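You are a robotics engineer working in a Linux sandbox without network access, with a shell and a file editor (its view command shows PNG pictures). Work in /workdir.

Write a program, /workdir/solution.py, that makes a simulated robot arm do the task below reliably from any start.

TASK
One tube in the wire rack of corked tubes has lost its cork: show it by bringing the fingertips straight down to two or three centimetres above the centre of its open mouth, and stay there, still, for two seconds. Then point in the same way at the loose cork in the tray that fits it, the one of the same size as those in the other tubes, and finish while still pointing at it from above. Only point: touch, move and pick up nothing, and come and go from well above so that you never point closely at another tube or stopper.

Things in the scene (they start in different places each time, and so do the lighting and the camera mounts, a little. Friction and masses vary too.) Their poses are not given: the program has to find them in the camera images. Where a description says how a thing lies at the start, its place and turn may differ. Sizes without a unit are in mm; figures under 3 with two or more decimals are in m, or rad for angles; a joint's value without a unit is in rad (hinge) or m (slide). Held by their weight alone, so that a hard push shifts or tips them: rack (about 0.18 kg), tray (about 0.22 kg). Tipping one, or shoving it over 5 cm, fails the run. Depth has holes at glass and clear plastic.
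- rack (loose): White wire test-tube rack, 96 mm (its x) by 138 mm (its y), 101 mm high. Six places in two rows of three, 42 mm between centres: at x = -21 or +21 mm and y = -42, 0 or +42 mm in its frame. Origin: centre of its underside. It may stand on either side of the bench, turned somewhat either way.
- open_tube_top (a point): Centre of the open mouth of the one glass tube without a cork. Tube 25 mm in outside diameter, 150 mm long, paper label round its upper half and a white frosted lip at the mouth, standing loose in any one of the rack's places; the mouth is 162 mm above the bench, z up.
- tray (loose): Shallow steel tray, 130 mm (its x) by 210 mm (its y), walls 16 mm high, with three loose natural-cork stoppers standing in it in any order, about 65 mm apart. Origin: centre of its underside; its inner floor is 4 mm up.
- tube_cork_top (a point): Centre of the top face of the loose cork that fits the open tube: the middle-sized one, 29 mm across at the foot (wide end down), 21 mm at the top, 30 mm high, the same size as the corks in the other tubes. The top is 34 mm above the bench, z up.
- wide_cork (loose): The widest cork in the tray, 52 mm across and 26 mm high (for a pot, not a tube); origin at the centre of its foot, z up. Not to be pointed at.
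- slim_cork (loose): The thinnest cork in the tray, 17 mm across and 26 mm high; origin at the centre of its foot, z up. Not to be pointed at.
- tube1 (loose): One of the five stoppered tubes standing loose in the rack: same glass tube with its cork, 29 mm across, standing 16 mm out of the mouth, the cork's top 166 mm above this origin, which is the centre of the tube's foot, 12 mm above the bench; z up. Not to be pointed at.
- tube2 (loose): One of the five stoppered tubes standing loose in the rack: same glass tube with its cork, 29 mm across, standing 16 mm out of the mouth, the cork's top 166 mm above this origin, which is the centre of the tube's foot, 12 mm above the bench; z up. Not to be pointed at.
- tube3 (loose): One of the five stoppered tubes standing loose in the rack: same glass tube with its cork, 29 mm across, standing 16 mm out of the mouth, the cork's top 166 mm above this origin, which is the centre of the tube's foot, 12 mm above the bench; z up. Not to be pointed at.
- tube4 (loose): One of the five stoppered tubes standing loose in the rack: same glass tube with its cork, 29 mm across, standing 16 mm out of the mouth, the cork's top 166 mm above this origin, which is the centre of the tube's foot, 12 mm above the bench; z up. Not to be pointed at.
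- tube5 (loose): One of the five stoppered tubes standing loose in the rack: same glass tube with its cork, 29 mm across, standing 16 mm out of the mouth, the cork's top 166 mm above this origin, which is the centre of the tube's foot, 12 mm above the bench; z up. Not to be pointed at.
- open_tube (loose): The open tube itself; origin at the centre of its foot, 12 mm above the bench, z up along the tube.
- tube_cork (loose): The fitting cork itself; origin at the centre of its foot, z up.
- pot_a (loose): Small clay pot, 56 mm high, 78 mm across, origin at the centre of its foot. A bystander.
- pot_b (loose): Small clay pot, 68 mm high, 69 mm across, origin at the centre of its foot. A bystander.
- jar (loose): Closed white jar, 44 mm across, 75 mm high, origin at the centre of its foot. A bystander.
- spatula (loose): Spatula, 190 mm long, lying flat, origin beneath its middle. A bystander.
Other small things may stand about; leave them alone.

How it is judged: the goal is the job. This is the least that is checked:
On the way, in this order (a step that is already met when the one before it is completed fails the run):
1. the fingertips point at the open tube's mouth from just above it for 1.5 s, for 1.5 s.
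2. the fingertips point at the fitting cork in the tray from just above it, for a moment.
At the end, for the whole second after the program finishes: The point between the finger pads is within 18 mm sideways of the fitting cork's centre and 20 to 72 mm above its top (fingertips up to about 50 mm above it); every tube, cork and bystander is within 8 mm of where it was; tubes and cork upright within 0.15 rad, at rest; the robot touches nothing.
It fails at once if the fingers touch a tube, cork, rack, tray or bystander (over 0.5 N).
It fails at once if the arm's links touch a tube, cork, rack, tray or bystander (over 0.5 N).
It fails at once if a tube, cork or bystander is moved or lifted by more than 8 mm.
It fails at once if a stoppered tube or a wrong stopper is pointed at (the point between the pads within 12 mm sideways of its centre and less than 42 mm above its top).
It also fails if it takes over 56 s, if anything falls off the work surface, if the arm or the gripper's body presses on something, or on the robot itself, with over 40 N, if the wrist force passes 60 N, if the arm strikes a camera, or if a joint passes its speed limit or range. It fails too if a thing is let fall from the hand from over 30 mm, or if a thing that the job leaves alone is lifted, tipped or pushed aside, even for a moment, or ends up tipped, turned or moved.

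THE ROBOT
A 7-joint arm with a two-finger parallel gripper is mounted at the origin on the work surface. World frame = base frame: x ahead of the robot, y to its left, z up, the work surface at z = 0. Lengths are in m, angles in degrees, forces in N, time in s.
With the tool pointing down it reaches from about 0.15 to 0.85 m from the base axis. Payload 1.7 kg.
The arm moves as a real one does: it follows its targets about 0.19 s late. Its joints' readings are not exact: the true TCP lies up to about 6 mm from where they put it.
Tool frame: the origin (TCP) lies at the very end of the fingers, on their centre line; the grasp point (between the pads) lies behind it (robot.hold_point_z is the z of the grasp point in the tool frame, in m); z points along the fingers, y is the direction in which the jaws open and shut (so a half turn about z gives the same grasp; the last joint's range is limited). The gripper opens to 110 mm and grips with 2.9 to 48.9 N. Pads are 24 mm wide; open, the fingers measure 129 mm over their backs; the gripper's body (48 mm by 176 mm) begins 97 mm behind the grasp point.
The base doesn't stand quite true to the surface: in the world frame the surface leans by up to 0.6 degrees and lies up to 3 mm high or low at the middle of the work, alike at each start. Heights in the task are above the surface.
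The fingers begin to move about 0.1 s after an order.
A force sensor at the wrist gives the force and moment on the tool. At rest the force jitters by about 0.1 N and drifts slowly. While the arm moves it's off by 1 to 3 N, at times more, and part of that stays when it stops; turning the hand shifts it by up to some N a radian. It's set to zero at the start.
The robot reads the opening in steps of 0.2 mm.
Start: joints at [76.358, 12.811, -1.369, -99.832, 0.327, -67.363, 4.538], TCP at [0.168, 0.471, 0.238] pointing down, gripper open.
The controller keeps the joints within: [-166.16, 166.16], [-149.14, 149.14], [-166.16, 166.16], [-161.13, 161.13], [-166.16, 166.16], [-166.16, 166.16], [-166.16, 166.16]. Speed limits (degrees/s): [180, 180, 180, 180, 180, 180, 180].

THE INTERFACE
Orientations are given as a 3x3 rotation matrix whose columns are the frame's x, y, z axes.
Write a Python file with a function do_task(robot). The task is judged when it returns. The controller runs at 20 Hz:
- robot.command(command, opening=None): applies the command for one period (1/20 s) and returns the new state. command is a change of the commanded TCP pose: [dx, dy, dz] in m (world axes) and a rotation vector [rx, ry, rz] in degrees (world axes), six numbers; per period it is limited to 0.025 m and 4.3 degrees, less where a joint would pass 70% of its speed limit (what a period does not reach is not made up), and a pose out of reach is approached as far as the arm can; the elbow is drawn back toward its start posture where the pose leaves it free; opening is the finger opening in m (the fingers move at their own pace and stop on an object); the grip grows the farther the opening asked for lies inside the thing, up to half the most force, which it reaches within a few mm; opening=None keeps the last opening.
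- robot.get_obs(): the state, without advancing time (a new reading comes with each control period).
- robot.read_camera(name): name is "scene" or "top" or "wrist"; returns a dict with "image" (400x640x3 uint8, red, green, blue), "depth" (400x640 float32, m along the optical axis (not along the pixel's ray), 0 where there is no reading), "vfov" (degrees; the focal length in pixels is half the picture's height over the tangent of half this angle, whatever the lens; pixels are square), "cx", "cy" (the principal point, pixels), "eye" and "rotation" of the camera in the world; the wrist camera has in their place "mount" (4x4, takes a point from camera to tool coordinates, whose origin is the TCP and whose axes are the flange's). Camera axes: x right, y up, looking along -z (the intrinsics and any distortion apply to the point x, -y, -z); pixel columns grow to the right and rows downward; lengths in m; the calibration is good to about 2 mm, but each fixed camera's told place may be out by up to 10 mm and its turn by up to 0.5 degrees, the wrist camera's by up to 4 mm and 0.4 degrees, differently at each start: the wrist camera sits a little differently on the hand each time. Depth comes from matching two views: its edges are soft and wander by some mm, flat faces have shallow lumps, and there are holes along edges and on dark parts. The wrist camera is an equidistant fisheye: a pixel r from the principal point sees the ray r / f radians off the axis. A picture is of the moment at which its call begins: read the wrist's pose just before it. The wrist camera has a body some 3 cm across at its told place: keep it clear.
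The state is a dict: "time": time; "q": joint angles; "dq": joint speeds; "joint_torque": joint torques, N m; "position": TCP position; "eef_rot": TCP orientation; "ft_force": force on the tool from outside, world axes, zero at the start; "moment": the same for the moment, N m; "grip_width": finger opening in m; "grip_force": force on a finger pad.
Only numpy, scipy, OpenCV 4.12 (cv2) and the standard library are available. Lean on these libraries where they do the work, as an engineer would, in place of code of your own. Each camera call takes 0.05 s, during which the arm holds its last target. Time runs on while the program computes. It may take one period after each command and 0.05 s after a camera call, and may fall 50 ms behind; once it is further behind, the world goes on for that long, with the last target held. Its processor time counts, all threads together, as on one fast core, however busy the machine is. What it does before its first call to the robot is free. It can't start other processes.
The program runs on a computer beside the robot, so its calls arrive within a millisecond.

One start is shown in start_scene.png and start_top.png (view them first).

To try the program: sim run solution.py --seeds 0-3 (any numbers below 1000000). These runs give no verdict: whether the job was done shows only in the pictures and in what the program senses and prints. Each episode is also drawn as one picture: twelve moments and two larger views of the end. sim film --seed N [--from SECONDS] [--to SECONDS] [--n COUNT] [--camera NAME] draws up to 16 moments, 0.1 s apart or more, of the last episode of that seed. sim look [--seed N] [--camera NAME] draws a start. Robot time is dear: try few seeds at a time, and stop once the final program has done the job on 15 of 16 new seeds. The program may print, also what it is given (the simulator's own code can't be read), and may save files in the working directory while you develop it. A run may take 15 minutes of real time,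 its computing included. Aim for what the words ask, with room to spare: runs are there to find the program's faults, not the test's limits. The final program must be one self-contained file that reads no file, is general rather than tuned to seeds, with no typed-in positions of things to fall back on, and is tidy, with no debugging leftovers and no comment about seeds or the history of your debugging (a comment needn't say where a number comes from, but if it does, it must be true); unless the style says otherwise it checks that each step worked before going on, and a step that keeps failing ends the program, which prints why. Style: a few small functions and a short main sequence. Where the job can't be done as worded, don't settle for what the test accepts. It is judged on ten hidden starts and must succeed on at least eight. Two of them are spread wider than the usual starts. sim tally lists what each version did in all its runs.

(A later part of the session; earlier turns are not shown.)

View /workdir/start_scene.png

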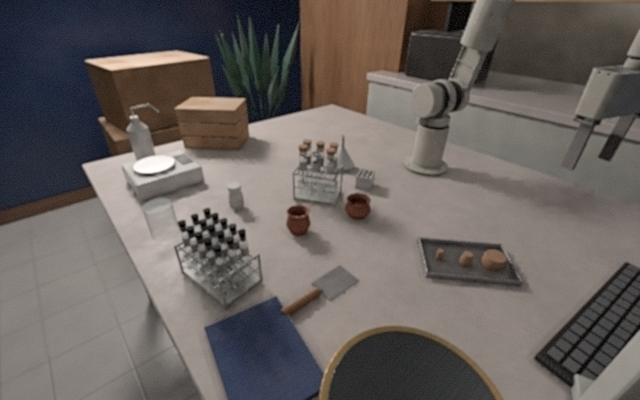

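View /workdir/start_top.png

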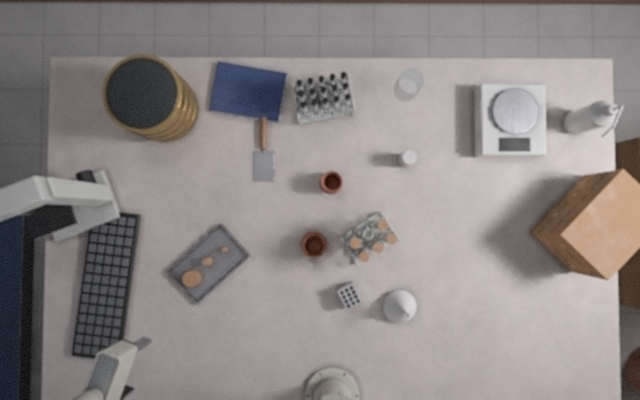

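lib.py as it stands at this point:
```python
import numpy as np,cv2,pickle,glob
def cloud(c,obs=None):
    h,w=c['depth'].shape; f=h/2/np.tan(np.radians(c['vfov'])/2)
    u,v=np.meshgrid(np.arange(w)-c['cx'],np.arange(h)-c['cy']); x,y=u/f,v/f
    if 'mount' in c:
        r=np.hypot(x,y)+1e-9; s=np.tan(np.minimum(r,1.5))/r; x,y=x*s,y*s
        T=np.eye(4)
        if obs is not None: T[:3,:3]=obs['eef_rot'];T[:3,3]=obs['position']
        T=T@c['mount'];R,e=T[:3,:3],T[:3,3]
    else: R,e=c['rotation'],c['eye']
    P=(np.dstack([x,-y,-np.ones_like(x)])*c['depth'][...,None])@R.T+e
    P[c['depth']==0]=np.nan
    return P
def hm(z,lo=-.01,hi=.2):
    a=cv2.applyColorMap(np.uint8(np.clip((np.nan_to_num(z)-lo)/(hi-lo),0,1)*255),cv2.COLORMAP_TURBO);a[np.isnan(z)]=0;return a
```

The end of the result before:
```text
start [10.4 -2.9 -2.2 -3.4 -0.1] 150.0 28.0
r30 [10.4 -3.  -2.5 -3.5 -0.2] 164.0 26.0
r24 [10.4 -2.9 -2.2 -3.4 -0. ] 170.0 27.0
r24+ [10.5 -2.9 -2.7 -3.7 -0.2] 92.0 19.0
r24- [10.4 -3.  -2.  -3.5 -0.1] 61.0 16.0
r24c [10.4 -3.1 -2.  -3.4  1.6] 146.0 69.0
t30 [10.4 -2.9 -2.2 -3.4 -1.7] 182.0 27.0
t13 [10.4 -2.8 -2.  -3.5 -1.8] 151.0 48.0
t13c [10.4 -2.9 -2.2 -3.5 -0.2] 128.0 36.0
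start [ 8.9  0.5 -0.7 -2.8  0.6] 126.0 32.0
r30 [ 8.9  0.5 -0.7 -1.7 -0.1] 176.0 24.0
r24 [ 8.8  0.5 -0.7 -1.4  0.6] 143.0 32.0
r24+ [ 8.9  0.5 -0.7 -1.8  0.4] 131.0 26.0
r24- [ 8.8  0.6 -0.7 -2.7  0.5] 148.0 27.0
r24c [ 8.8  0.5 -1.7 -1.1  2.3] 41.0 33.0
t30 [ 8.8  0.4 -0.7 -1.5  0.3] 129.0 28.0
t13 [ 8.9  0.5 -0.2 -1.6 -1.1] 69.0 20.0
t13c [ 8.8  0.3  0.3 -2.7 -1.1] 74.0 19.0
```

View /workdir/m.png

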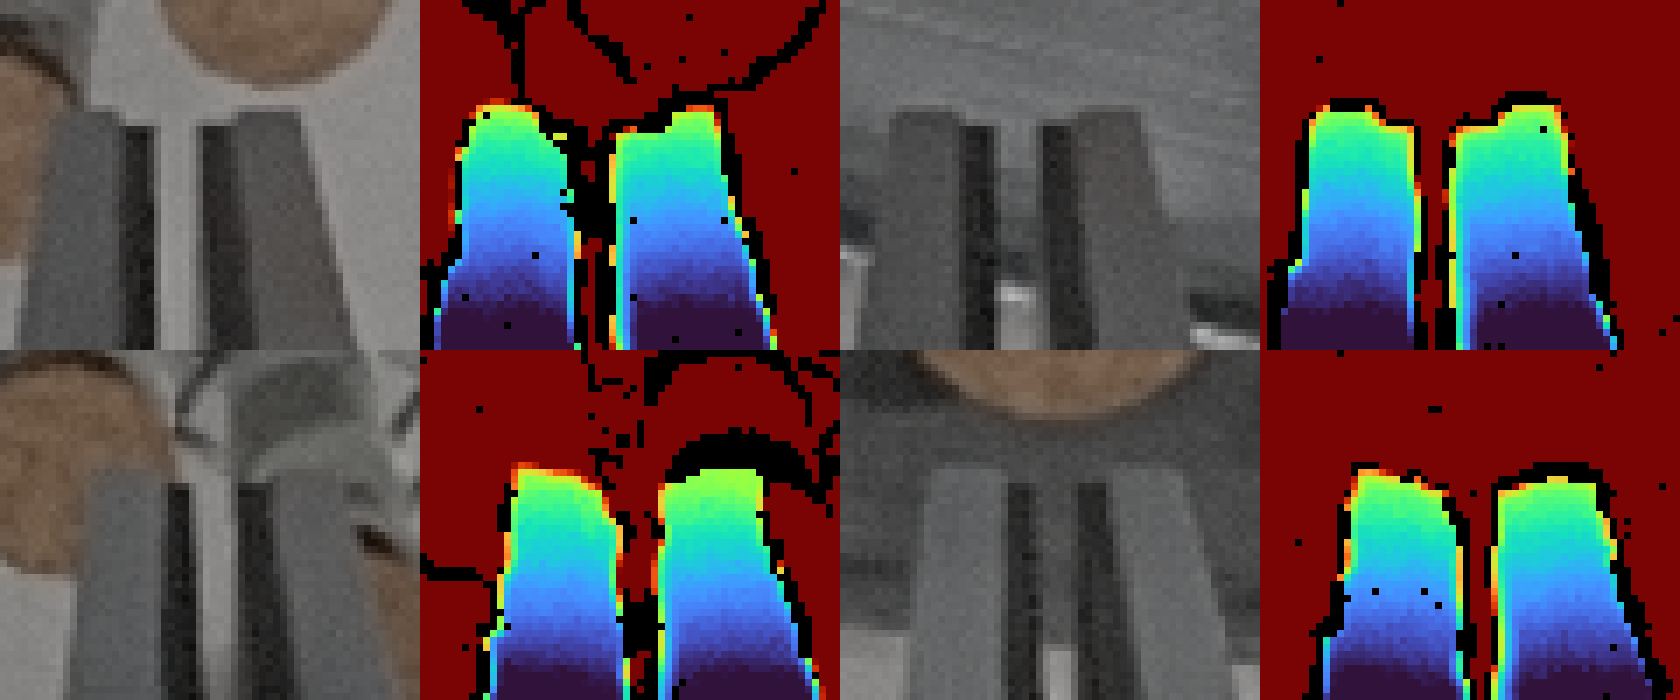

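```bash
cd /workdir; cat > solution.py <<'E'
"""Point at the open test tube, then at the loose cork that fits it.

The top camera finds the rack and the tray. The wrist camera, calibrated against the
fingers it sees, picks out each target and measures it again from just above.
Lengths are in metres.
"""
from collections import namedtuple

import cv2
import numpy as np
from scipy.optimize import least_squares
from scipy.spatial import cKDTree
from scipy.spatial.transform import Rotation

CORKED_TUBE_HEIGHT = 0.178
MOUTH_HEIGHT = 0.162
LIP_RADIUS = 0.0117         # to the middle of the glass wall
CORK_FACE_WIDTH = 0.021     # top face of the fitting cork as it stands in the tray

FINGER_HALF_WIDTH = 0.012
POINTING_OPENING = 0.004    # fingers together, yet not pressing on each other
BODY_ABOVE_TIPS = 0.108
# Outline of the gripper's body and the wrist camera in tool x, y.
HAND_OUTLINE = np.float32([[-0.024, -0.088], [0.024, -0.088], [0.1, -0.025],
                           [0.1, 0.015], [0.024, 0.088], [-0.024, 0.088]])

TRAVEL_Z = 0.30
SURVEY_SETBACK = 0.04       # keeps the fingers from hiding what is surveyed
HOVER_GAP = 0.085
POINT_GAP = 0.025
HOLD_SECONDS = 2.5
RATE = 20
TRIES = 3

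# Per pixel: world point and height above the bench (NaN without depth), cork colour or not.
View = namedtuple("View", "points height corky")
Cork = namedtuple("Cork", "centre width")


class StepFailed(Exception):
    """A step did not work; the message says why."""


def retry(step, *args):
    for _ in range(TRIES - 1):
        try:
            return step(*args)
        except StepFailed as reason:
            print(f"Trying again: {reason}")
    return step(*args)


# ---------------------------------------------------------------- cameras

def pixel_rays(shot):
    """Each pixel's ray in camera axes, scaled to unit depth."""
    rows, cols = shot["depth"].shape
    focal = rows / 2 / np.tan(np.radians(shot["vfov"]) / 2)
    x, y = np.meshgrid((np.arange(cols) - shot["cx"]) / focal,
                       (np.arange(rows) - shot["cy"]) / focal)
    if "mount" in shot:     # equidistant fisheye
        angle = np.maximum(np.hypot(x, y), 1e-9)
        stretch = np.tan(angle) / angle
        x, y = x * stretch, y * stretch
    return np.dstack([x, -y, -np.ones_like(x)])


def back_project(shot, rotation, eye):
    depth = np.where(shot["depth"] > 0, shot["depth"], np.nan)
    return (pixel_rays(shot) * depth[..., None]) @ rotation.T + eye


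def make_view(shot, rotation, eye):
    """Level the picture on the bench and white-balance it against the bench's colour."""
    points = back_project(shot, rotation, eye)
    sample, colours = points[::5, ::5], shot["image"][::5, ::5]
    bench = (np.abs(sample[..., 2]) < 0.03) & (np.linalg.norm(sample - eye, axis=2) < eye[2] * 1.3)
    if bench.sum() < 300:
        raise StepFailed("the bench is not in view")
    x, y, z = sample[bench].T
    plane = least_squares(lambda p: p[0] * x + p[1] * y + p[2] - z, [0, 0, np.median(z)],
                          loss="cauchy", f_scale=0.002).x
    height = points[..., 2] - points[..., :2] @ plane[:2] - plane[2]
    balanced = cv2.blur(shot["image"], (3, 3)) / np.median(colours[bench], axis=0)
    red, blue = balanced[..., 0], balanced[..., 2]
    return View(points, height, red - blue > 0.08 * (red + blue) + 0.02)


def top_view(robot):
    shot = robot.read_camera("top")
    return make_view(shot, shot["rotation"], shot["eye"])


def wrist_view(robot, mount_error):
    state = robot.get_obs()
    shot = robot.read_camera("wrist")
    turn, mount = state["eef_rot"], shot["mount"]
    return make_view(shot, turn @ mount[:3, :3],
                     state["position"] + turn @ (mount[:3, 3] - mount_error))


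def measure_mount_error(robot):
    """Where the wrist camera, by its told mount, sees the TCP between the open fingers."""
    half_opening = robot.get_obs()["grip_width"] / 2
    shot = robot.read_camera("wrist")
    rotation, eye = shot["mount"][:3, :3], shot["mount"][:3, 3]
    points = back_project(shot, rotation, eye)
    fingers = points[np.all(np.abs(points - [0, 0, -0.03]) < [0.02, 0.08, 0.02], axis=2)]
    if len(fingers) < 300:
        raise StepFailed("the wrist camera does not see the fingers")
    middle_y = np.mean(np.percentile(fingers[:, 1], [20, 80]))

    def behind_pads(y):
        return np.abs(np.abs(y - middle_y) - half_opening - 0.0055) < 0.0025

    # The fingertips are where the rays through the plane of the fingers' sides stop hitting them.
    side_x = np.median(fingers[behind_pads(fingers[:, 1]), 0])
    rays = pixel_rays(shot) @ rotation.T
    on_side = eye + rays * (side_x - eye[0]) / rays[..., :1]
    strip = behind_pads(on_side[..., 1]) & (np.abs(on_side[..., 2]) < 0.014)
    seen_z = points[strip][:, 2]
    hits = np.where(np.isnan(seen_z), 0.5, seen_z < 0.02)
    error = np.array([side_x - FINGER_HALF_WIDTH, middle_y, np.quantile(on_side[strip][:, 2], hits.mean())])
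    if not np.linalg.norm(error) < 0.01:
        raise StepFailed("the fingers are not seen where they should be")
    return error


# ---------------------------------------------------------------- finding things

def blobs(mask, min_pixels):
    """The pixel indices of each connected patch of the mask."""
    count, labels, stats, _ = cv2.connectedComponentsWithStats(mask.astype(np.uint8))
    for label in range(1, count):
        left, top, width, height, area = stats[label]
        if area >= min_pixels:
            rows, cols = np.nonzero(labels[top:top + height, left:left + width] == label)
            yield rows + top, cols + left


def spread(points):
    """Short and long width of the filled ellipse that is spread like these points."""
    return 4 * np.sqrt(np.abs(np.linalg.eigvalsh(np.cov(points[:, :2].T))))


def within(view, place, radius):
    return np.linalg.norm(view.points[..., :2] - place[:2], axis=2) < radius


def locate_rack(view):
    """Middle of the rack-sized cluster of cork colour at the height of the corked tubes."""
    high = view.corky & (view.height > MOUTH_HEIGHT - 0.01)
    clusters = []
    for blob in blobs(cv2.dilate(high.astype(np.uint8), np.ones((15, 15))), 400):
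        points, heights = view.points[blob][high[blob]], view.height[blob][high[blob]]
        if len(points) > 100 and abs(np.median(heights) - CORKED_TUBE_HEIGHT) < 0.012:
            short, long = spread(points)
            if 0.05 < short < 0.12 and 0.10 < long < 0.19:
                clusters.append(points)
    if not clusters:
        raise StepFailed("no rack of corked tubes in the top picture")
    return max(clusters, key=len).mean(axis=0)


def find_mouth(view, near):
    """Centre of the one tube lip near the given place that has no cork over it."""
    area = within(view, near, 0.12)
    faces = view.points[area & view.corky & (np.abs(view.height - CORKED_TUBE_HEIGHT) < 0.007)]
    if len(faces) < 300:
        raise StepFailed("the corked tubes are not in view")
    mouth_z = np.median(faces[:, 2]) - (CORKED_TUBE_HEIGHT - MOUTH_HEIGHT)
    lip = view.points[area & (np.abs(view.points[..., 2] - mouth_z + 0.002) < 0.006)][:, :2]
    from_cork = cKDTree(faces[:, :2]).query(lip)[0]
    lip = lip[(from_cork > 0.006) & (from_cork < 0.055)]
    if len(lip) < 20:
        raise StepFailed("no open tube beside the corked ones")

    def off_ring(centre):
        return np.linalg.norm(lip - centre[..., None, :], axis=-1) - LIP_RADIUS

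    # Every lip point proposes centres around itself; refine the best supported one.
    angles = np.linspace(0, 2 * np.pi, 24, endpoint=False)
    circle = LIP_RADIUS * np.c_[np.cos(angles), np.sin(angles)]
    proposals = (lip[::len(lip) // 20, None] + circle).reshape(-1, 2)
    best = proposals[np.argmax(np.sum(np.abs(off_ring(proposals)) < 0.002, axis=1))]
    centre = least_squares(off_ring, best, loss="cauchy", f_scale=0.001).x
    dx, dy = (lip[np.abs(off_ring(centre)) < 0.002] - centre).T
    if len(np.unique(np.degrees(np.arctan2(dy, dx)) // 30)) < 7:
        raise StepFailed("too little of the open tube's lip is seen")
    return np.r_[centre, mouth_z]


def standing_corks(view):
    """The round, cork-coloured tops at the height of the loose corks, widest first."""
    corks = []
    for blob in blobs(view.corky & (view.height > 0.012) & (view.height < 0.05), 8):
        points, heights = view.points[blob], view.height[blob]
        top = np.percentile(heights, 85)
        face = points[heights > top - 0.004]
        if 0.02 < top < 0.042 and len(face) > 5:
            short, long = spread(face)
            if long < 1.4 * short + 0.004 and long < 0.065:
                centre = np.r_[face[:, :2].mean(axis=0), np.percentile(face[:, 2], 60)]
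                corks.append(Cork(centre, (short + long) / 2))
    return sorted(corks, key=lambda cork: -cork.width)


def tray_corks(view):
    """The wide cork and the smaller ones standing near it, widest first."""
    corks = standing_corks(view)
    groups = [[cork for cork in corks[i:] if np.linalg.norm(cork.centre - wide.centre) < 0.17]
              for i, wide in enumerate(corks) if wide.width > 0.038]
    if not groups:
        raise StepFailed("the tray's wide cork is not in view")
    return max(groups, key=len)


def locate_tray(view):
    return np.mean([cork.centre for cork in tray_corks(view)], axis=0)


def fits_tube(cork):
    return abs(cork.width - CORK_FACE_WIDTH) < 0.005


def choose_cork(view, near):
    """Top centre of the middle-sized of the tray's corks."""
    corks = tray_corks(view._replace(corky=view.corky & within(view, near, 0.2)))
    if len(corks) < 2 or not fits_tube(corks[1]) or any(c.width > 0.85 * corks[1].width for c in corks[2:]):
        widths = [round(cork.width * 1000) for cork in corks]
        raise StepFailed(f"no single fitting cork among tops {widths} mm wide")
    return corks[1].centre


def find_cork(view, near):
    """Top centre of the fitting cork at the given place."""
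    for cork in standing_corks(view._replace(corky=view.corky & within(view, near, 0.035))):
        if fits_tube(cork):
            return cork.centre
    raise StepFailed("the fitting cork is not below the fingers")


# ---------------------------------------------------------------- moving

def pointing_down(yaw):
    c, s = np.cos(yaw), np.sin(yaw)
    return np.array([[c, s, 0], [s, -c, 0], [0, 0, -1]])


def hold(robot, seconds):
    return [robot.command(np.zeros(6), POINTING_OPENING) for _ in range(round(seconds * RATE))]


def move(robot, position, orientation=None, speed=0.25, tolerance=0.005):
    """Glide along a straight line to the pose, come to rest and check that it is reached."""
    state = robot.get_obs()
    if orientation is None:
        orientation = state["eef_rot"]
    for _ in range(TRIES):
        shift = position - state["position"]
        turn = Rotation.from_matrix(orientation @ state["eef_rot"].T).as_rotvec(degrees=True)
        seconds = max(0.4, np.linalg.norm(shift) / speed, np.linalg.norm(turn) / 45)
        progress = (1 - np.cos(np.linspace(0, np.pi, round(seconds * RATE) + 1))) / 2
        for share in np.diff(progress):
            robot.command(share * np.r_[shift, turn], POINTING_OPENING)
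        state = hold(robot, 0.7)[-1]
        miss = np.linalg.norm(position - state["position"])
        if miss < tolerance:
            return
    raise StepFailed(f"the arm stays {miss * 1000:.0f} mm short of {np.round(position, 3)}")


def clear_orientation(overview, target):
    """The hand's turn, as near as may be to facing outward, that clears tall things at the target."""
    tall = overview.points[..., 2] > target[2] + POINT_GAP + BODY_ABOVE_TIPS - 0.03
    obstacles = overview.points[tall & within(overview, target, 0.16)] - target

    def clearance(orientation):
        gaps = [-cv2.pointPolygonTest(HAND_OUTLINE, (x, y), True) for x, y, _ in obstacles @ orientation]
        return min(gaps + [0.04])

    outward = np.arctan2(target[1], target[0])
    best = max((pointing_down(outward + turn) for turn in np.radians([0, 30, -30, 60, -60, 90, -90])),
               key=clearance)
    if clearance(best) < 0.01:
        raise StepFailed("no room for the hand above the target")
    return best


def rise(robot):
    move(robot, np.r_[robot.get_obs()["position"][:2], TRAVEL_Z], speed=0.12)


# ---------------------------------------------------------------- the job

def survey(robot, look, find, place):
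    """Travel high over the place and pick out the target from there."""
    yaw = np.arctan2(place[1], place[0])
    orientation = pointing_down(yaw)
    rise(robot)
    move(robot, np.r_[place[:2], TRAVEL_Z] - SURVEY_SETBACK * orientation[:, 0], orientation)
    return retry(lambda: find(look(), place))


def point_at(robot, look, find, target, overview):
    """Come down over the target, measure it closely, lower the fingertips and hold still."""
    orientation = clear_orientation(overview, target)
    move(robot, np.r_[target[:2], TRAVEL_Z], orientation)
    move(robot, target + [0, 0, HOVER_GAP], orientation, speed=0.12)
    refined = np.median([retry(lambda: find(look(), target)) for _ in range(3)], axis=0)
    if np.linalg.norm(refined - target) > 0.012:
        raise StepFailed("the far and the near look disagree on where the target is")
    move(robot, refined + [0, 0, HOVER_GAP], orientation, tolerance=0.002)
    goal = refined + [0, 0, POINT_GAP]
    move(robot, goal, orientation, speed=0.05, tolerance=0.0015)
    states = hold(robot, HOLD_SECONDS)
    if max(np.linalg.norm(state["position"] - goal) for state in states) > 0.003:
        raise StepFailed("the fingertips did not stay still over the target")
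    return refined


def do_task(robot):
    try:
        overview = retry(top_view, robot)
        rack, tray = locate_rack(overview), locate_tray(overview)
        mount_error = np.median([retry(measure_mount_error, robot) for _ in range(3)], axis=0)

        def look():
            return wrist_view(robot, mount_error)

        mouth = survey(robot, look, find_mouth, rack)
        mouth = point_at(robot, look, find_mouth, mouth, overview)
        print(f"Pointed at the open tube at {np.round(mouth, 3)}")

        cork = survey(robot, look, choose_cork, tray)
        cork = point_at(robot, look, find_cork, cork, overview)
        print(f"Pointing at the fitting cork at {np.round(cork, 3)}")
    except StepFailed as reason:
        print(f"Stopped: {reason}")
E
cat > off.py <<'E'
import pickle,glob,time,numpy as np,solution as S
np.set_printoptions(suppress=True,precision=1,linewidth=150)
class R:
    def __init__(s,o,c):s.o,s.c=o,c
    def get_obs(s):return s.o
    def read_camera(s,n):return s.c
def T(f,*a):
    try:return f(*a)*1000
    except S.StepFailed as e:return str(e)
def L(v):return [(c.centre*1000,round(c.width*1000,1)) for c in S.standing_corks(v)]
for f in sorted(glob.glob('data/start*')):
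    d=pickle.load(open(f,'rb'));t=time.time();v=S.top_view(R(None,d['top']))
    print(T(S.locate_rack,v),T(S.locate_tray,v),L(v),T(S.measure_mount_error,R(d['obs'],d['wrist'])),time.time()-t)
for f in sorted(glob.glob('data/ex*')):
    D=pickle.load(open(f,'rb'));e=S.measure_mount_error(R(*D['shots'][0][1:]));print(e*1000)
    for n,o,c in D['shots'][1:]:
        t=time.time();v=S.wrist_view(R(o,c),e)
        print(n,T(S.find_mouth,v,o['position']) if n[0]=='r' else (T(S.choose_cork,v,o['position']),L(v)),round(time.time()-t,2))
E
python3 off.py
```

```text
[629.  163.7 174.9] [ 577.9 -301.7   36.4] [(array([ 603.4, -277.2,   36.9]), np.float64(40.7)), (array([ 552.4, -326.2,   35.9]), np.float64(18.4))] [-3.1  0.4 -0. ] 0.07082104682922363
[ 600.2 -193.5  165.7] the tray's wide cork is not in view [(array([592.7, 384.7,  23.7]), np.float64(37.0)), (array([571.3, 314.7,  24.7]), np.float64(17.7))] [-1.7 -2.9 -1.7] 0.05465388298034668
[547.6 285.7 171.8] [578.9 -80.2  32.2] [(array([552.8, -51.3,  30.9]), np.float64(38.4)), (array([ 604.9, -109.1,   33.6]), np.float64(14.0))] [-2.6  1.2 -2.5] 0.06944584846496582
[-1.7 -2.9 -1.7]
r30 [ 636.1 -201.   164. ] 0.04
r24 [ 636.1 -200.8  163.9] 0.04
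r24+ [ 635.8 -200.   164.2] 0.04
r24- [ 635.4 -201.3  164.1] 0.04
r24c [ 636.3 -200.9  164.3] 0.04
t30 (array([581.9, 307.9,  31.6]), [(array([601.7, 378.1,  27.8]), np.float64(43.9)), (array([581.9, 307.9,  31.6]), np.float64(18.8)), (array([550.7, 433.3,  26.9]), np.float64(11.3))]) 0.04
t13 (array([582. , 307.4,  31. ]), [(array([601.3, 377.3,  27.2]), np.float64(44.8)), (array([582. , 307.4,  31. ]), np.float64(20.8)), (array([550.7, 432.5,  26.4]), np.float64(11.9))]) 0.04
t13c (array([582. , 307.6,  30.9]), [(array([601.2, 377.3,  27.1]), np.float64(44.8)), (array([582. , 307.6,  30.9]), np.float64(20.8)), (array([550.8, 432.8,  26.1]), np.float64(12.9))]) 0.04
[-3.1  0.5 -0.1]
r30 [664.7 202.5 160.1] 0.03
r24 [663.9 202.3 160.1] 0.04
r24+ [663.  203.2 160.3] 0.03
r24- [662.8 201.9 160. ] 0.03
r24c [663.9 202.7 160.3] 0.03
t30 (array([ 551.6, -332.9,   37.7]), [(array([ 598.5, -283.9,   33.4]), np.float64(43.9)), (array([ 551.6, -332.9,   37.7]), np.float64(20.8)), (array([ 530.4, -393.8,   33.7]), np.float64(11.1))]) 0.03
t13 (array([ 552.1, -331.8,   37.5]), [(array([ 597.8, -283.6,   33.2]), np.float64(45.2)), (array([ 552.1, -331.8,   37.5]), np.float64(20.4)), (array([ 529.3, -391.5,   33.5]), np.float64(12.8))]) 0.03
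t13c (array([ 551.9, -332. ,   37.4]), [(array([ 598.1, -284. ,   33.1]), np.float64(44.7)), (array([ 551.9, -332. ,   37.4]), np.float64(20.5)), (array([ 529.3, -391.3,   33.6]), np.float64(12.8))]) 0.03
```

```bash
cd /workdir; sed -i 's/wide.width > 0.038/wide.width > 0.03/' solution.py
cat > dev.py <<'E'
import pickle,time
exec(open('/workdir/solution.py').read())
_task,_point=do_task,point_at
LOG=[]
class Rec:
    def __init__(s,r): s.r=r
    def get_obs(s): return s.r.get_obs()
    def command(s,*a):
        o=s.r.command(*a);LOG.append(('o',o));return o
    def read_camera(s,n):
        o=s.r.get_obs();c=s.r.read_camera(n);LOG.append((n,o,c));return c
def point_at(robot,look,find,target,overview):
    t=_point(robot,look,find,target,overview)
    o=robot.get_obs();LOG.append(('point',o,robot.r.read_camera('wrist'),t))
    print('survey->near',((t-target)*1000).round(1),'tcp-target',((o['position']-t)*1000).round(1),'q',o['q'].round(0),'t',o['time'])
    return t
def do_task(robot):
    _task(Rec(robot));pickle.dump(LOG,open(f'data/dev_{time.time_ns()}.pkl','wb'))
E
sim run dev.py --seeds 3-6
```

```text
seed 3: ran (27.95 s)
  peaks (forces smoothed over 0.04 s; joint_speed as a share of its limit): {'wrist_N': 1.45, 'joint_speed': 0.26}
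  printed:
    survey->near [-0.4  0.2 -0.1] tcp-target [ 0.  0. 25.] q [-25.  22.  -1. -95.   0. -63.   4.] t 13.0
    Pointed at the open tube at [ 0.488 -0.281  0.164]
    survey->near [-0.7 -0.3  0.2] tcp-target [-0. -0. 25.] q [  39.   24.   -2. -114.    1.  -42.    4.] t 26.6
    Pointing at the fitting cork at [0.403 0.263 0.031]
seed 4: ran (26.65 s)
  peaks (forces smoothed over 0.04 s; joint_speed as a share of its limit): {'wrist_N': 1.58, 'joint_speed': 0.3}
  printed:
    survey->near [ 0.   0.  -0.4] tcp-target [ 0.  0. 25.] q [ 26.  34.   4. -77.  -2. -70.   5.] t 11.8
    Pointed at the open tube at [0.612 0.282 0.158]
    survey->near [-1.1 -1.4 -0.3] tcp-target [-0. -0. 25.] q [ -23.   31.    0. -101.   -0.  -48.    4.] t 25.3
    Pointing at the fitting cork at [ 0.503 -0.259  0.035]
seed 5: ran (27.95 s)
  peaks (forces smoothed over 0.04 s; joint_speed as a share of its limit): {'wrist_N': 1.37, 'joint_speed': 0.26}
  printed:
    survey->near [ 0.3  0.1 -0.3] tcp-target [ 0. -0. 25.] q [-25.  22.  -1. -94.   0. -63.   4.] t 12.95
    Pointed at the open tube at [ 0.49  -0.281  0.162]
    survey->near [-0.7 -0.8  0.4] tcp-target [-0.1 -0.  24.8] q [  30.   32.    1. -101.   -1.  -48.    5.] t 26.6
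    Pointing at the fitting cork at [0.512 0.256 0.03 ]
seed 6: ran (28.3 s)
  peaks (forces smoothed over 0.04 s; joint_speed as a share of its limit): {'wrist_N': 1.43, 'joint_speed': 0.29}
  printed:
    survey->near [-0.  -0.9 -0.1] tcp-target [ 0.  0. 25.] q [-33.  37.   5. -70.  -3. -73.   5.] t 13.5
    Pointed at the open tube at [ 0.593 -0.389  0.164]
    survey->near [ 0.9 -1.3 -0.2] tcp-target [-0.1 -0.  25. ] q [  16.   24.   -2. -114.    1.  -42.    4.] t 26.95
    Pointing at the fitting cork at [0.476 0.082 0.032]
seed 3 drawn, picture: /workdir/pics/film_9_3.png
seed 4 drawn, picture: /workdir/pics/film_9_4.png
seed 5 drawn, picture: /workdir/pics/film_9_5.png
seed 6 drawn, picture: /workdir/pics/film_9_6.png
4 run
```

```bash
cd /workdir; cat > chk.py <<'E'
from lib import *
import solution as S,sys
rows=[]
for f in sorted(glob.glob('data/dev*'))[-4:]:
    L=pickle.load(open(f,'rb'));r=[]
    for e in L:
        if e[0]=='point': r.append(cv2.resize(e[2]['image'][150:290,260:400,::-1],None,fx=3,fy=3,interpolation=cv2.INTER_CUBIC))
    rows.append(np.vstack(r))
    O=[e[1] for e in L if e[0]=='o'];p=np.array([o['position'] for o in O]);t=np.array([o['time'] for o in O])
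    dz=np.diff(p[:,2]);low=p[:,2]<.29
    print('min z at rack',p[t<15,2].min().round(4),'min z',p[:,2].min().round(4),'final',p[-1,2].round(4),'max lateral speed low mm/s',(np.linalg.norm(np.diff(p[:,:2],axis=0),axis=1)[low[1:]]*20e3).max().round(1),'max dt',np.diff(t).max().round(2))
cv2.imwrite('m.png',np.hstack(rows))
E
python3 chk.py
```

View /workdir/m.png

View /workdir/pics/film_9_4.png

```text
min z at rack 0.1879 min z 0.0559 final 0.0562 max lateral speed low mm/s 11.7 max dt 0.2
min z at rack 0.1823 min z 0.06 final 0.0605 max lateral speed low mm/s 11.3 max dt 0.2
min z at rack 0.1884 min z 0.057 final 0.0573 max lateral speed low mm/s 11.9 max dt 0.2
min z at rack 0.1868 min z 0.055 final 0.0553 max lateral speed low mm/s 11.9 max dt 0.2
```

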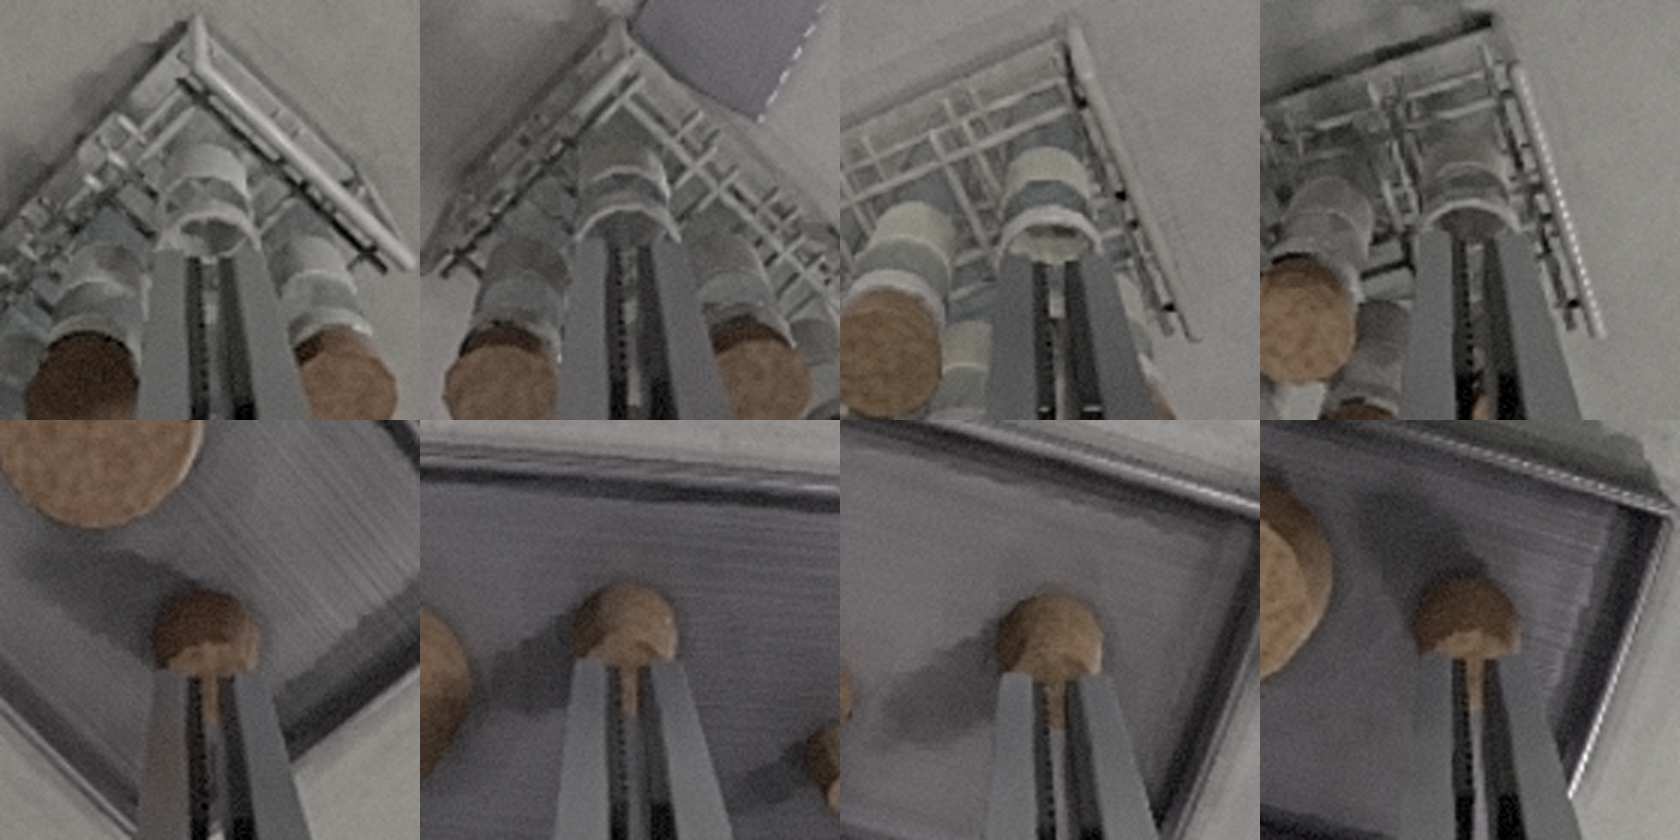

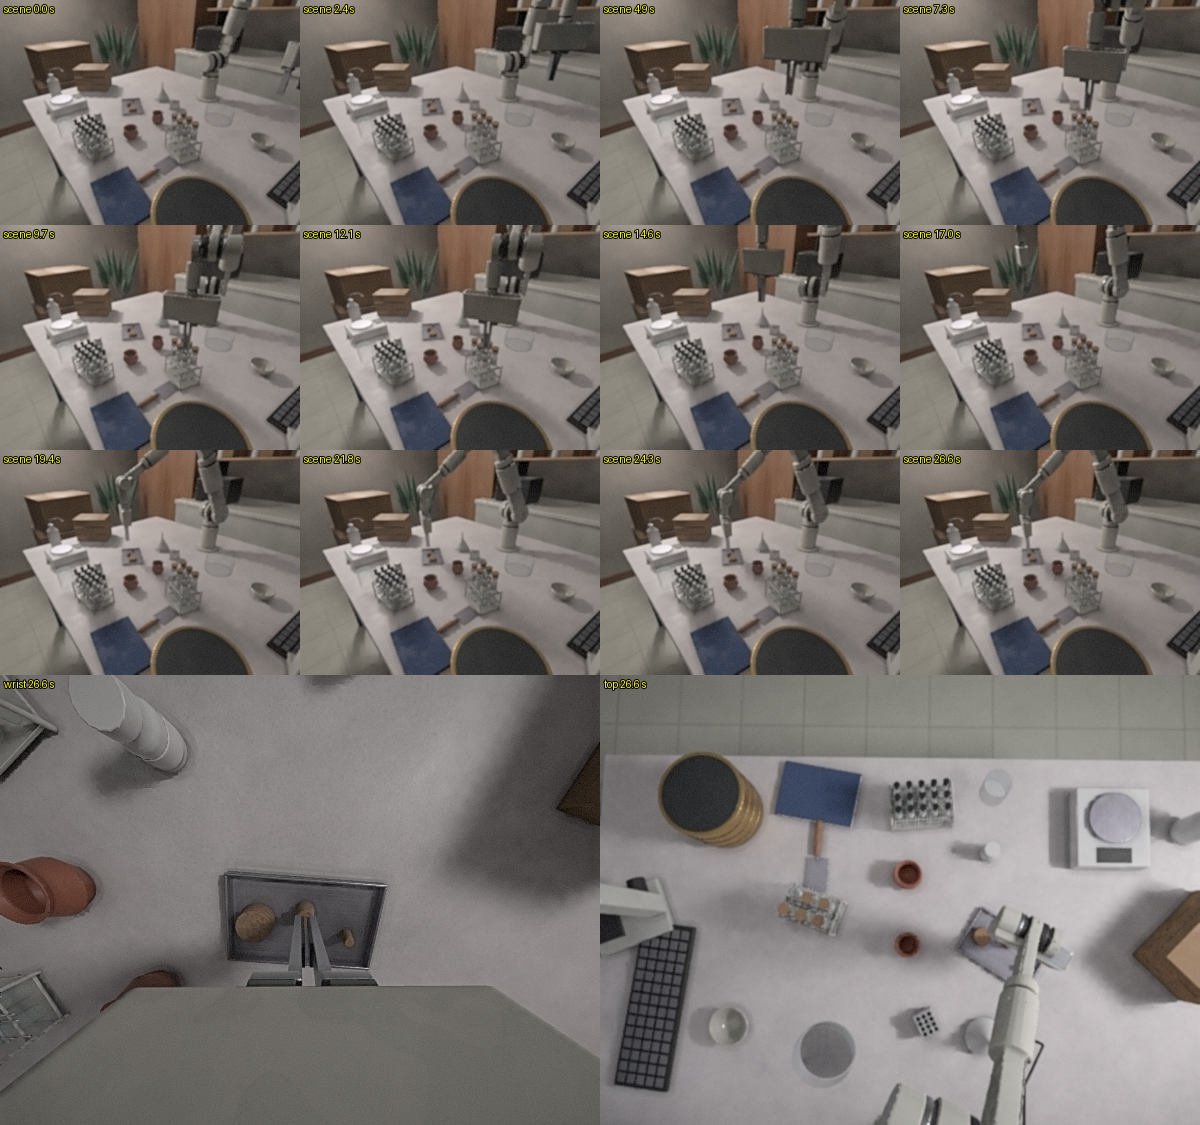

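```bash
cd /workdir; cat > off2.py <<'E'
import pickle,glob,time,numpy as np,solution as S
np.set_printoptions(suppress=True,precision=1,linewidth=170)
class R:
    def __init__(s,o,c):s.o,s.c=o,c
    def get_obs(s):return s.o
    def read_camera(s,n):return s.c
def T(f,*a):
    try:return f(*a)*1000
    except S.StepFailed as e:return str(e)
def tint(c,g): return {**c,'image':np.uint8(np.clip(c['image']*np.array(g),0,255))}
G=[(1,1,1),(.45,.45,.45),(1.5,1.5,1.5),(1.2,1,.8),(.8,1,1.2)]
for f in sorted(glob.glob('data/dev*')):
    L=pickle.load(open(f,'rb'));top=[e for e in L if e[0]=='top'][0][2];W=[e for e in L if e[0]=='wrist']
    es=np.array([S.measure_mount_error(R(*w[1:])) for w in W[:3]]);e=np.median(es,0);print('mount',es.ravel()*1000)
    for g in G:
        v=S.top_view(R(None,tint(top,g)));rack,tray=S.locate_rack(v),S.locate_tray(v)
        w=lambda i:S.wrist_view(R(W[i][1],tint(W[i][2],g)),e)
        m=S.find_mouth(w(3),rack);c=S.choose_cork(w(7),tray)
        print(' ',np.array([k.width for k in S.standing_corks(v)])*1e3,np.array([k.width for k in S.standing_corks(w(7))])*1e3,m*1e3,T(S.find_mouth,w(4),m),c*1e3,T(S.find_cork,w(8),c))
    v=S.top_view(R(None,top));h=v.corky&(v.height>.152)&S.within(v,rack,.1);print('  rack',h.sum(),S.spread(v.points[h])*1e3,np.median(v.height[h]))
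    for i in(3,4):
        v=S.wrist_view(R(*W[i][1:]),e);d=v.points-m/1;k=(abs(d[...,2]+.002)<.006)&(abs(np.hypot(d[...,0],d[...,1])-.0117)<.002)
        print('  ring',k.sum(),len(np.unique(np.degrees(np.arctan2(d[k][:,1],d[k][:,0]))//30)))
E
python3 off2.py
```

```text
mount [-0.4  0.1 -1.5 -0.3  0.2 -1.9 -0.4  0.1 -1.4]
  [41.1 16.4] [44.5 20.1 10.8] [ 488.4 -280.9  163.6] [ 488.  -280.7  163.6] [404.  263.1  31. ] [403.1 262.8  31.2]
  [41.5 17.3] [44.5 20.1 10.8] [ 488.4 -280.9  163.6] [ 488.  -280.7  163.6] [404.  263.1  31. ] [403.1 262.8  31.2]
  [41.1 17.3] [44.5 20.1 10.8] [ 488.4 -280.9  163.6] [ 488.  -280.7  163.6] [404.  263.1  31. ] [403.1 262.8  31.2]
  [41.6 17.3] [44.5 20.1 10.8] [ 488.4 -280.9  163.6] [ 488.  -280.7  163.6] [404.  263.1  31. ] [403.1 262.8  31.2]
  [41.1 16.4] [44.5 20.1 10.8] [ 488.4 -280.9  163.6] [ 488.  -280.7  163.6] [404.  263.1  31. ] [403.1 262.8  31.2]
  rack 344 [ 78.5 129.3] 0.17422405664306467
  ring 27 9
  ring 241 12
mount [ 0.4 -0.1  1.6  0.3 -0.1  1.9  0.3 -0.1  1.6]
  [39.7 16. ] [43.4 19.6 10.7] [612.3 281.5 158.4] [612.4 281.5 157.9] [ 503.9 -257.8   35.8] [ 502.8 -259.2   35.5]
  [39.8 16. ] [43.5 19.6 10.8] [612.3 281.5 158.4] [612.4 281.5 157.9] [ 503.9 -257.8   35.8] [ 502.8 -259.2   35.5]
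  [39.8 16. ] [43.4 19.6 10.7] [612.3 281.5 158.4] [612.4 281.5 157.9] [ 503.9 -257.8   35.8] [ 502.8 -259.2   35.5]
  [39.7 16. ] [43.5 19.6 10.7] [612.3 281.5 158.4] [612.4 281.5 157.9] [ 503.9 -257.8   35.8] [ 502.8 -259.2   35.5]
  [39.7 16. ] [43.5 19.6 10.8] [612.3 281.5 158.4] [612.4 281.5 157.9] [ 503.9 -257.8   35.8] [ 502.8 -259.2   35.5]
  rack 313 [ 78.1 132.4] 0.1748500642565886
  ring 19 8
  ring 215 12
mount [-0.5  1.1 -4.4 -0.4  1.1 -3.4 -0.3  1.  -5. ]
  [37.5 18. ] [55.  44.4 43.8 19.  12.2] [ 592.8 -387.8  164.4] [ 592.7 -388.7  164.3] [474.9  83.8  32.5] [475.8  82.5  32.4]
  [37.5 18.2] [55.  44.4 43.8 19.  12.2] [ 592.8 -387.8  164.4] [ 592.7 -388.7  164.3] [474.9  83.8  32.5] [475.8  82.5  32.4]
  [37.5 18. ] [55.  44.4 43.8 19.  12.2] [ 592.8 -387.8  164.4] [ 592.7 -388.7  164.3] [474.9  83.8  32.5] [475.8  82.5  32.4]
  [37.6 18.2] [55.  44.4 43.8 19.  12.2] [ 592.8 -387.8  164.4] [ 592.7 -388.7  164.3] [474.9  83.8  32.5] [475.8  82.5  32.4]
  [37.5 18. ] [55.  44.4 43.8 19.  12.2] [ 592.8 -387.8  164.4] [ 592.7 -388.7  164.3] [474.9  83.8  32.5] [475.8  82.4  32.4]
  rack 356 [ 77.8 121.4] 0.17555324461627927
  ring 47 12
  ring 191 12
mount [1.9 0.8 1.6 1.9 0.8 1.6 1.9 0.8 2.9]
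  [41.1 14.6] [43.5 18.  11.2] [ 489.4 -281.3  162.8] [ 489.8 -281.2  162.5] [512.6 256.7  30.1] [511.8 256.   30.5]
  [41.1 14.6] [43.5 18.  11.2] [ 489.4 -281.3  162.8] [ 489.8 -281.2  162.5] [512.6 256.7  30.1] [511.8 256.   30.5]
  [41.1 14.6] [43.5 18.  11.2] [ 489.4 -281.3  162.8] [ 489.8 -281.2  162.5] [512.6 256.7  30.1] [511.8 256.   30.5]
  [41.1 14.6] [43.5 18.  11.2] [ 489.4 -281.3  162.8] [ 489.8 -281.2  162.5] [512.6 256.7  30.1] [511.8 256.   30.5]
  [40.9 14.6] [43.5 18.  11.2] [ 489.4 -281.3  162.8] [ 489.8 -281.2  162.5] [512.6 256.7  30.1] [511.8 256.   30.5]
  rack 425 [ 82.  131.2] 0.1740193463859511
  ring 98 12
  ring 212 12
```

```bash
cd /workdir; cat > off3.py <<'E'
exec(open('off2.py').read().split('G=[')[0])
import cv2
for f in sorted(glob.glob('data/dev*')):
    L=pickle.load(open(f,'rb'));top=[e for e in L if e[0]=='top'][0];W=[e for e in L if e[0]=='wrist']
    for n,o,c in(top,W[7],W[8]):
        v=S.top_view(R(o,c)) if n=='top' else S.wrist_view(R(o,c),np.zeros(3))
        b=cv2.blur(c['image'],(3,3))/np.median(c['image'][abs(v.height)<.004],0)
        hue=(b[...,1]-b[...,2])/(b[...,0]-b[...,2]+1e-6)
        print(n,end=' ')
        for bl in S.blobs(v.corky&(v.height>.012)&(v.height<.05),15):
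            p=v.points[bl].mean(0)
            if p[0]<.72 and abs(p[1])<.45: print(len(bl[0]),'h%.0f'%(v.height[bl].max()*1e3),(np.percentile(hue[bl],[5,50,95])*100).astype(int),end=' | ')
        print()
E
python3 off3.py
```

```text
top 109 h50 [21 23 25] | 56 h50 [21 24 26] | 370 h50 [21 23 25] | 228 h37 [29 38 40] | 54 h36 [28 33 38] | 
wrist 71 h31 [26 34 37] | 829 h32 [30 37 40] | 419 h50 [20 24 26] | 247 h50 [13 19 23] | 222 h37 [27 36 40] | 503 h50 [20 23 26] | 506 h50 [16 21 24] | 
wrist 231 h32 [31 37 40] | 2299 h32 [34 40 41] | 961 h50 [21 24 27] | 144 h50 [11 16 22] | 655 h36 [31 38 41] | 1327 h50 [21 24 27] | 996 h50 [13 20 23] | 
top 356 h50 [18 21 24] | 195 h39 [41 49 50] | 105 h50 [18 20 23] | 42 h49 [19 22 24] | 34 h36 [35 44 48] | 
wrist 574 h50 [19 22 24] | 496 h50 [ 6 21 24] | 30 h50 [19 22 24] | 814 h32 [43 47 49] | 198 h36 [38 46 49] | 60 h30 [38 44 47] | 362 h50 [19 21 23] | 310 h50 [13 19 23] | 15 h50 [20 22 24] | 
wrist 1337 h50 [21 24 25] | 981 h50 [18 23 25] | 16 h49 [21 25 29] | 634 h35 [43 49 52] | 2045 h32 [46 49 51] | 16 h48 [22 24 27] | 21 h49 [22 25 30] | 213 h31 [37 47 50] | 1048 h50 [19 22 25] | 288 h50 [ 8 17 23] | 
top 325 h50 [16 20 23] | 111 h50 [14 19 22] | 46 h49 [19 22 24] | 207 h39 [45 49 52] | 34 h38 [44 48 51] | 
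wrist 1070 h50 [15 20 23] | 38 h49 [17 20 23] | 862 h32 [43 49 52] | 392 h50 [18 21 24] | 387 h50 [15 19 22] | 217 h36 [41 48 50] | 76 h31 [40 46 50] | 
wrist 1424 h50 [18 22 24] | 1266 h50 [13 18 22] | 1137 h50 [20 22 24] | 1123 h50 [14 18 22] | 2204 h32 [47 51 53] | 22 h49 [21 23 24] | 675 h35 [44 50 53] | 257 h31 [44 50 52] | 
top 206 h50 [19 23 25] | 318 h50 [20 23 25] | 245 h36 [32 43 47] | 53 h36 [34 40 44] | 
wrist 432 h50 [22 25 27] | 76 h32 [34 40 44] | 842 h33 [36 44 46] | 355 h50 [13 18 22] | 224 h36 [34 42 46] | 1000 h50 [17 23 27] | 
wrist 1140 h50 [24 26 29] | 457 h50 [12 16 22] | 241 h31 [38 44 47] | 2225 h32 [41 46 49] | 646 h36 [38 45 47] | 955 h50 [24 26 28] | 146 h50 [18 21 26] |
```

```bash
cd /workdir; python3 - <<'E'
s=open('solution.py').read()
def rep(a,b):
    global s
    assert s.count(a)==1,a
    s=s.replace(a,b)
rep('''CORKED_TUBE_HEIGHT = 0.178
''','''RACK_PLACES = np.array([(x, y) for x in (-0.021, 0.021) for y in (-0.042, 0, 0.042)])
CORKED_TUBE_HEIGHT = 0.178
''')
rep('''def find_mouth(view, near):
    """Centre of the one tube lip near the given place that has no cork over it."""
    area = within(view, near, 0.12)
    faces = view.points[area & view.corky & (np.abs(view.height - CORKED_TUBE_HEIGHT) < 0.007)]
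    if len(faces) < 300:
        raise StepFailed("the corked tubes are not in view")
    mouth_z = np.median(faces[:, 2]) - (CORKED_TUBE_HEIGHT - MOUTH_HEIGHT)
    lip = view.points[area & (np.abs(view.points[..., 2] - mouth_z + 0.002) < 0.006)][:, :2]
    from_cork = cKDTree(faces[:, :2]).query(lip)[0]
    lip = lip[(from_cork > 0.006) & (from_cork < 0.055)]
    if len(lip) < 20:
        raise StepFailed("no open tube beside the corked ones")
''','''def rack_cork_tops(view, near):
    """The x, y of points on top of the corked tubes, and the z at which a mouth lies."""
    on_top = view.corky & (np.abs(view.height - CORKED_TUBE_HEIGHT) < 0.007)
    tops = view.points[on_top & within(view, near, 0.13)]
    if len(tops) < 300:
        raise StepFailed("the corked tubes are not in view")
    return tops[:, :2], np.median(tops[:, 2]) - (CORKED_TUBE_HEIGHT - MOUTH_HEIGHT)


def choose_tube(view, near):
    """Fit five of the rack's six places to the corks; the mouth is at the place left over."""
    tops, mouth_z = rack_cork_tops(view, near)
    middle, sample = tops.mean(axis=0), tops[::len(tops) // 200]
    fits = []
    for angle in np.radians(np.arange(0, 180, 3)):
        c, s = np.cos(angle), np.sin(angle)
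        places = RACK_PLACES @ [[c, s], [-s, c]]
        for vacant in range(len(places)):
            corked = np.delete(places, vacant, axis=0)
            shift = middle - corked.mean(axis=0)
            misfit = cdist(sample, corked + shift).min(axis=1).mean()
            fits.append((misfit, places[vacant] + shift))
    misfit, place = min(fits, key=lambda fit: fit[0])
    if misfit > 0.0135:
        raise StepFailed("the corks do not fill five places of a rack")
    return np.r_[place, mouth_z]


def find_mouth(view, near):
    """Centre of the uncorked tube's lip at the given place."""
    tops, mouth_z = rack_cork_tops(view, near)
    at_lip_height = np.abs(view.points[..., 2] - mouth_z + 0.002) < 0.006
    lip = view.points[at_lip_height & within(view, near, 0.03)][:, :2]
    lip = lip[cdist(lip, tops).min(axis=1) > 0.005]
    if len(lip) < 20:
        raise StepFailed("no open tube in the place without a cork")
''')
rep("from scipy.spatial import cKDTree","from scipy.spatial.distance import cdist")
rep('''        if 0.02 < top < 0.042 and len(face) > 5:
''','''        part_of_taller_thing = heights.max() > 0.045
        if top > 0.02 and len(face) > 5 and not part_of_taller_thing:
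''')
rep("CORK_FACE_WIDTH) < 0.005","CORK_FACE_WIDTH) < 0.006")
rep("refined - target) > 0.012","refined - target) > 0.018")
rep("survey(robot, look, find_mouth, rack)","survey(robot, look, choose_tube, rack)")
open('solution.py','w').write(s)
E
sed -i 's/m=S.find_mouth(w(3),rack)/m=S.choose_tube(w(3),rack)/; /for i in(3,4)/,$d' off2.py
sed 's/    if misfit > 0.0135:/    print("   misfit",misfit,min(f[0] for f in fits if np.linalg.norm(f[1]-place)>.025))\n&/' solution.py > /tmp/sdbg.py
python3 off2.py | awk 'NR%7==2||NR%7==3'; python3 - <<'E'
import sys;sys.path.insert(0,'/tmp')
exec(open('off2.py').read().split('G=[')[0].replace('solution as S','sdbg as S'))
for f in sorted(glob.glob('data/dev*')):
    L=pickle.load(open(f,'rb'));W=[e for e in L if e[0]=='wrist'];S.choose_tube(S.wrist_view(R(*W[3][1:]),0),W[3][1]['position']+[.03,0,0])
for f in sorted(glob.glob('data/ex*')):
    D=pickle.load(open(f,'rb'));n,o,c=D['shots'][1];v=S.wrist_view(R(o,c),0);m=S.choose_tube(v,o['position']);print(m*1e3,T(S.find_mouth,S.wrist_view(R(*D['shots'][2][1:]),0),m))
for f in sorted(glob.glob('data/start*')):
    d=pickle.load(open(f,'rb'));v=S.top_view(R(None,d['top']));print(T(S.locate_rack,v),T(S.locate_tray,v))
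E
```

```text
  [41.1 16.4] [44.5 20.1 10.8] [ 488.7 -280.9  163.6] [ 488.  -280.7  163.6] [404.  263.1  31. ] [403.1 262.8  31.2]
  [41.5 17.3] [44.5 20.1 10.8] [ 488.7 -280.9  163.6] [ 488.  -280.7  163.6] [404.  263.1  31. ] [403.1 262.8  31.2]
  [39.7 16. ] [43.4 19.6 10.7] [611.8 283.3 158.4] [612.4 281.5 157.9] [ 503.9 -257.8   35.8] [ 502.8 -259.2   35.5]
  [39.8 16. ] [43.5 19.6 10.8] [611.8 283.3 158.4] [612.4 281.5 157.9] [ 503.9 -257.8   35.8] [ 502.8 -259.2   35.5]
  [37.5 18. ] [44.4 43.8 19.  12.2] [ 593.4 -387.7  164.4] [ 592.7 -388.7  164.3] [474.9  83.8  32.5] [475.8  82.5  32.4]
  [37.5 18.2] [44.4 43.8 19.  12.2] [ 593.4 -387.7  164.4] [ 592.7 -388.7  164.3] [474.9  83.8  32.5] [475.8  82.5  32.4]
  [41.1 14.6] [43.5 18.  11.2] [ 488.9 -281.2  162.8] [ 489.8 -281.2  162.5] [512.6 256.7  30.1] [511.8 256.   30.5]
  [41.1 14.6] [43.5 18.  11.2] [ 488.9 -281.2  162.8] [ 489.8 -281.2  162.5] [512.6 256.7  30.1] [511.8 256.   30.5]
   misfit 0.00870799448117046 0.013678100472706149
   misfit 0.008683255371000533 0.013606584030743683
   misfit 0.00862982026015178 0.013510619878140527
   misfit 0.008695012111965134 0.013516940786601827
   misfit 0.008840261644321197 0.014739671772380399
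[ 637.  -198.8  165.7] [ 635.4 -197.5  165.6]
   misfit 0.008802178383456465 0.013749185896972611
[663.3 201.2 160.2] [661.  201.1 160.2]
[629.  163.7 174.9] [ 577.9 -301.7   36.4]
[ 600.2 -193.5  165.7] [582.  349.7  24.2]
[547.6 285.7 171.8] [578.9 -80.2  32.2]
```

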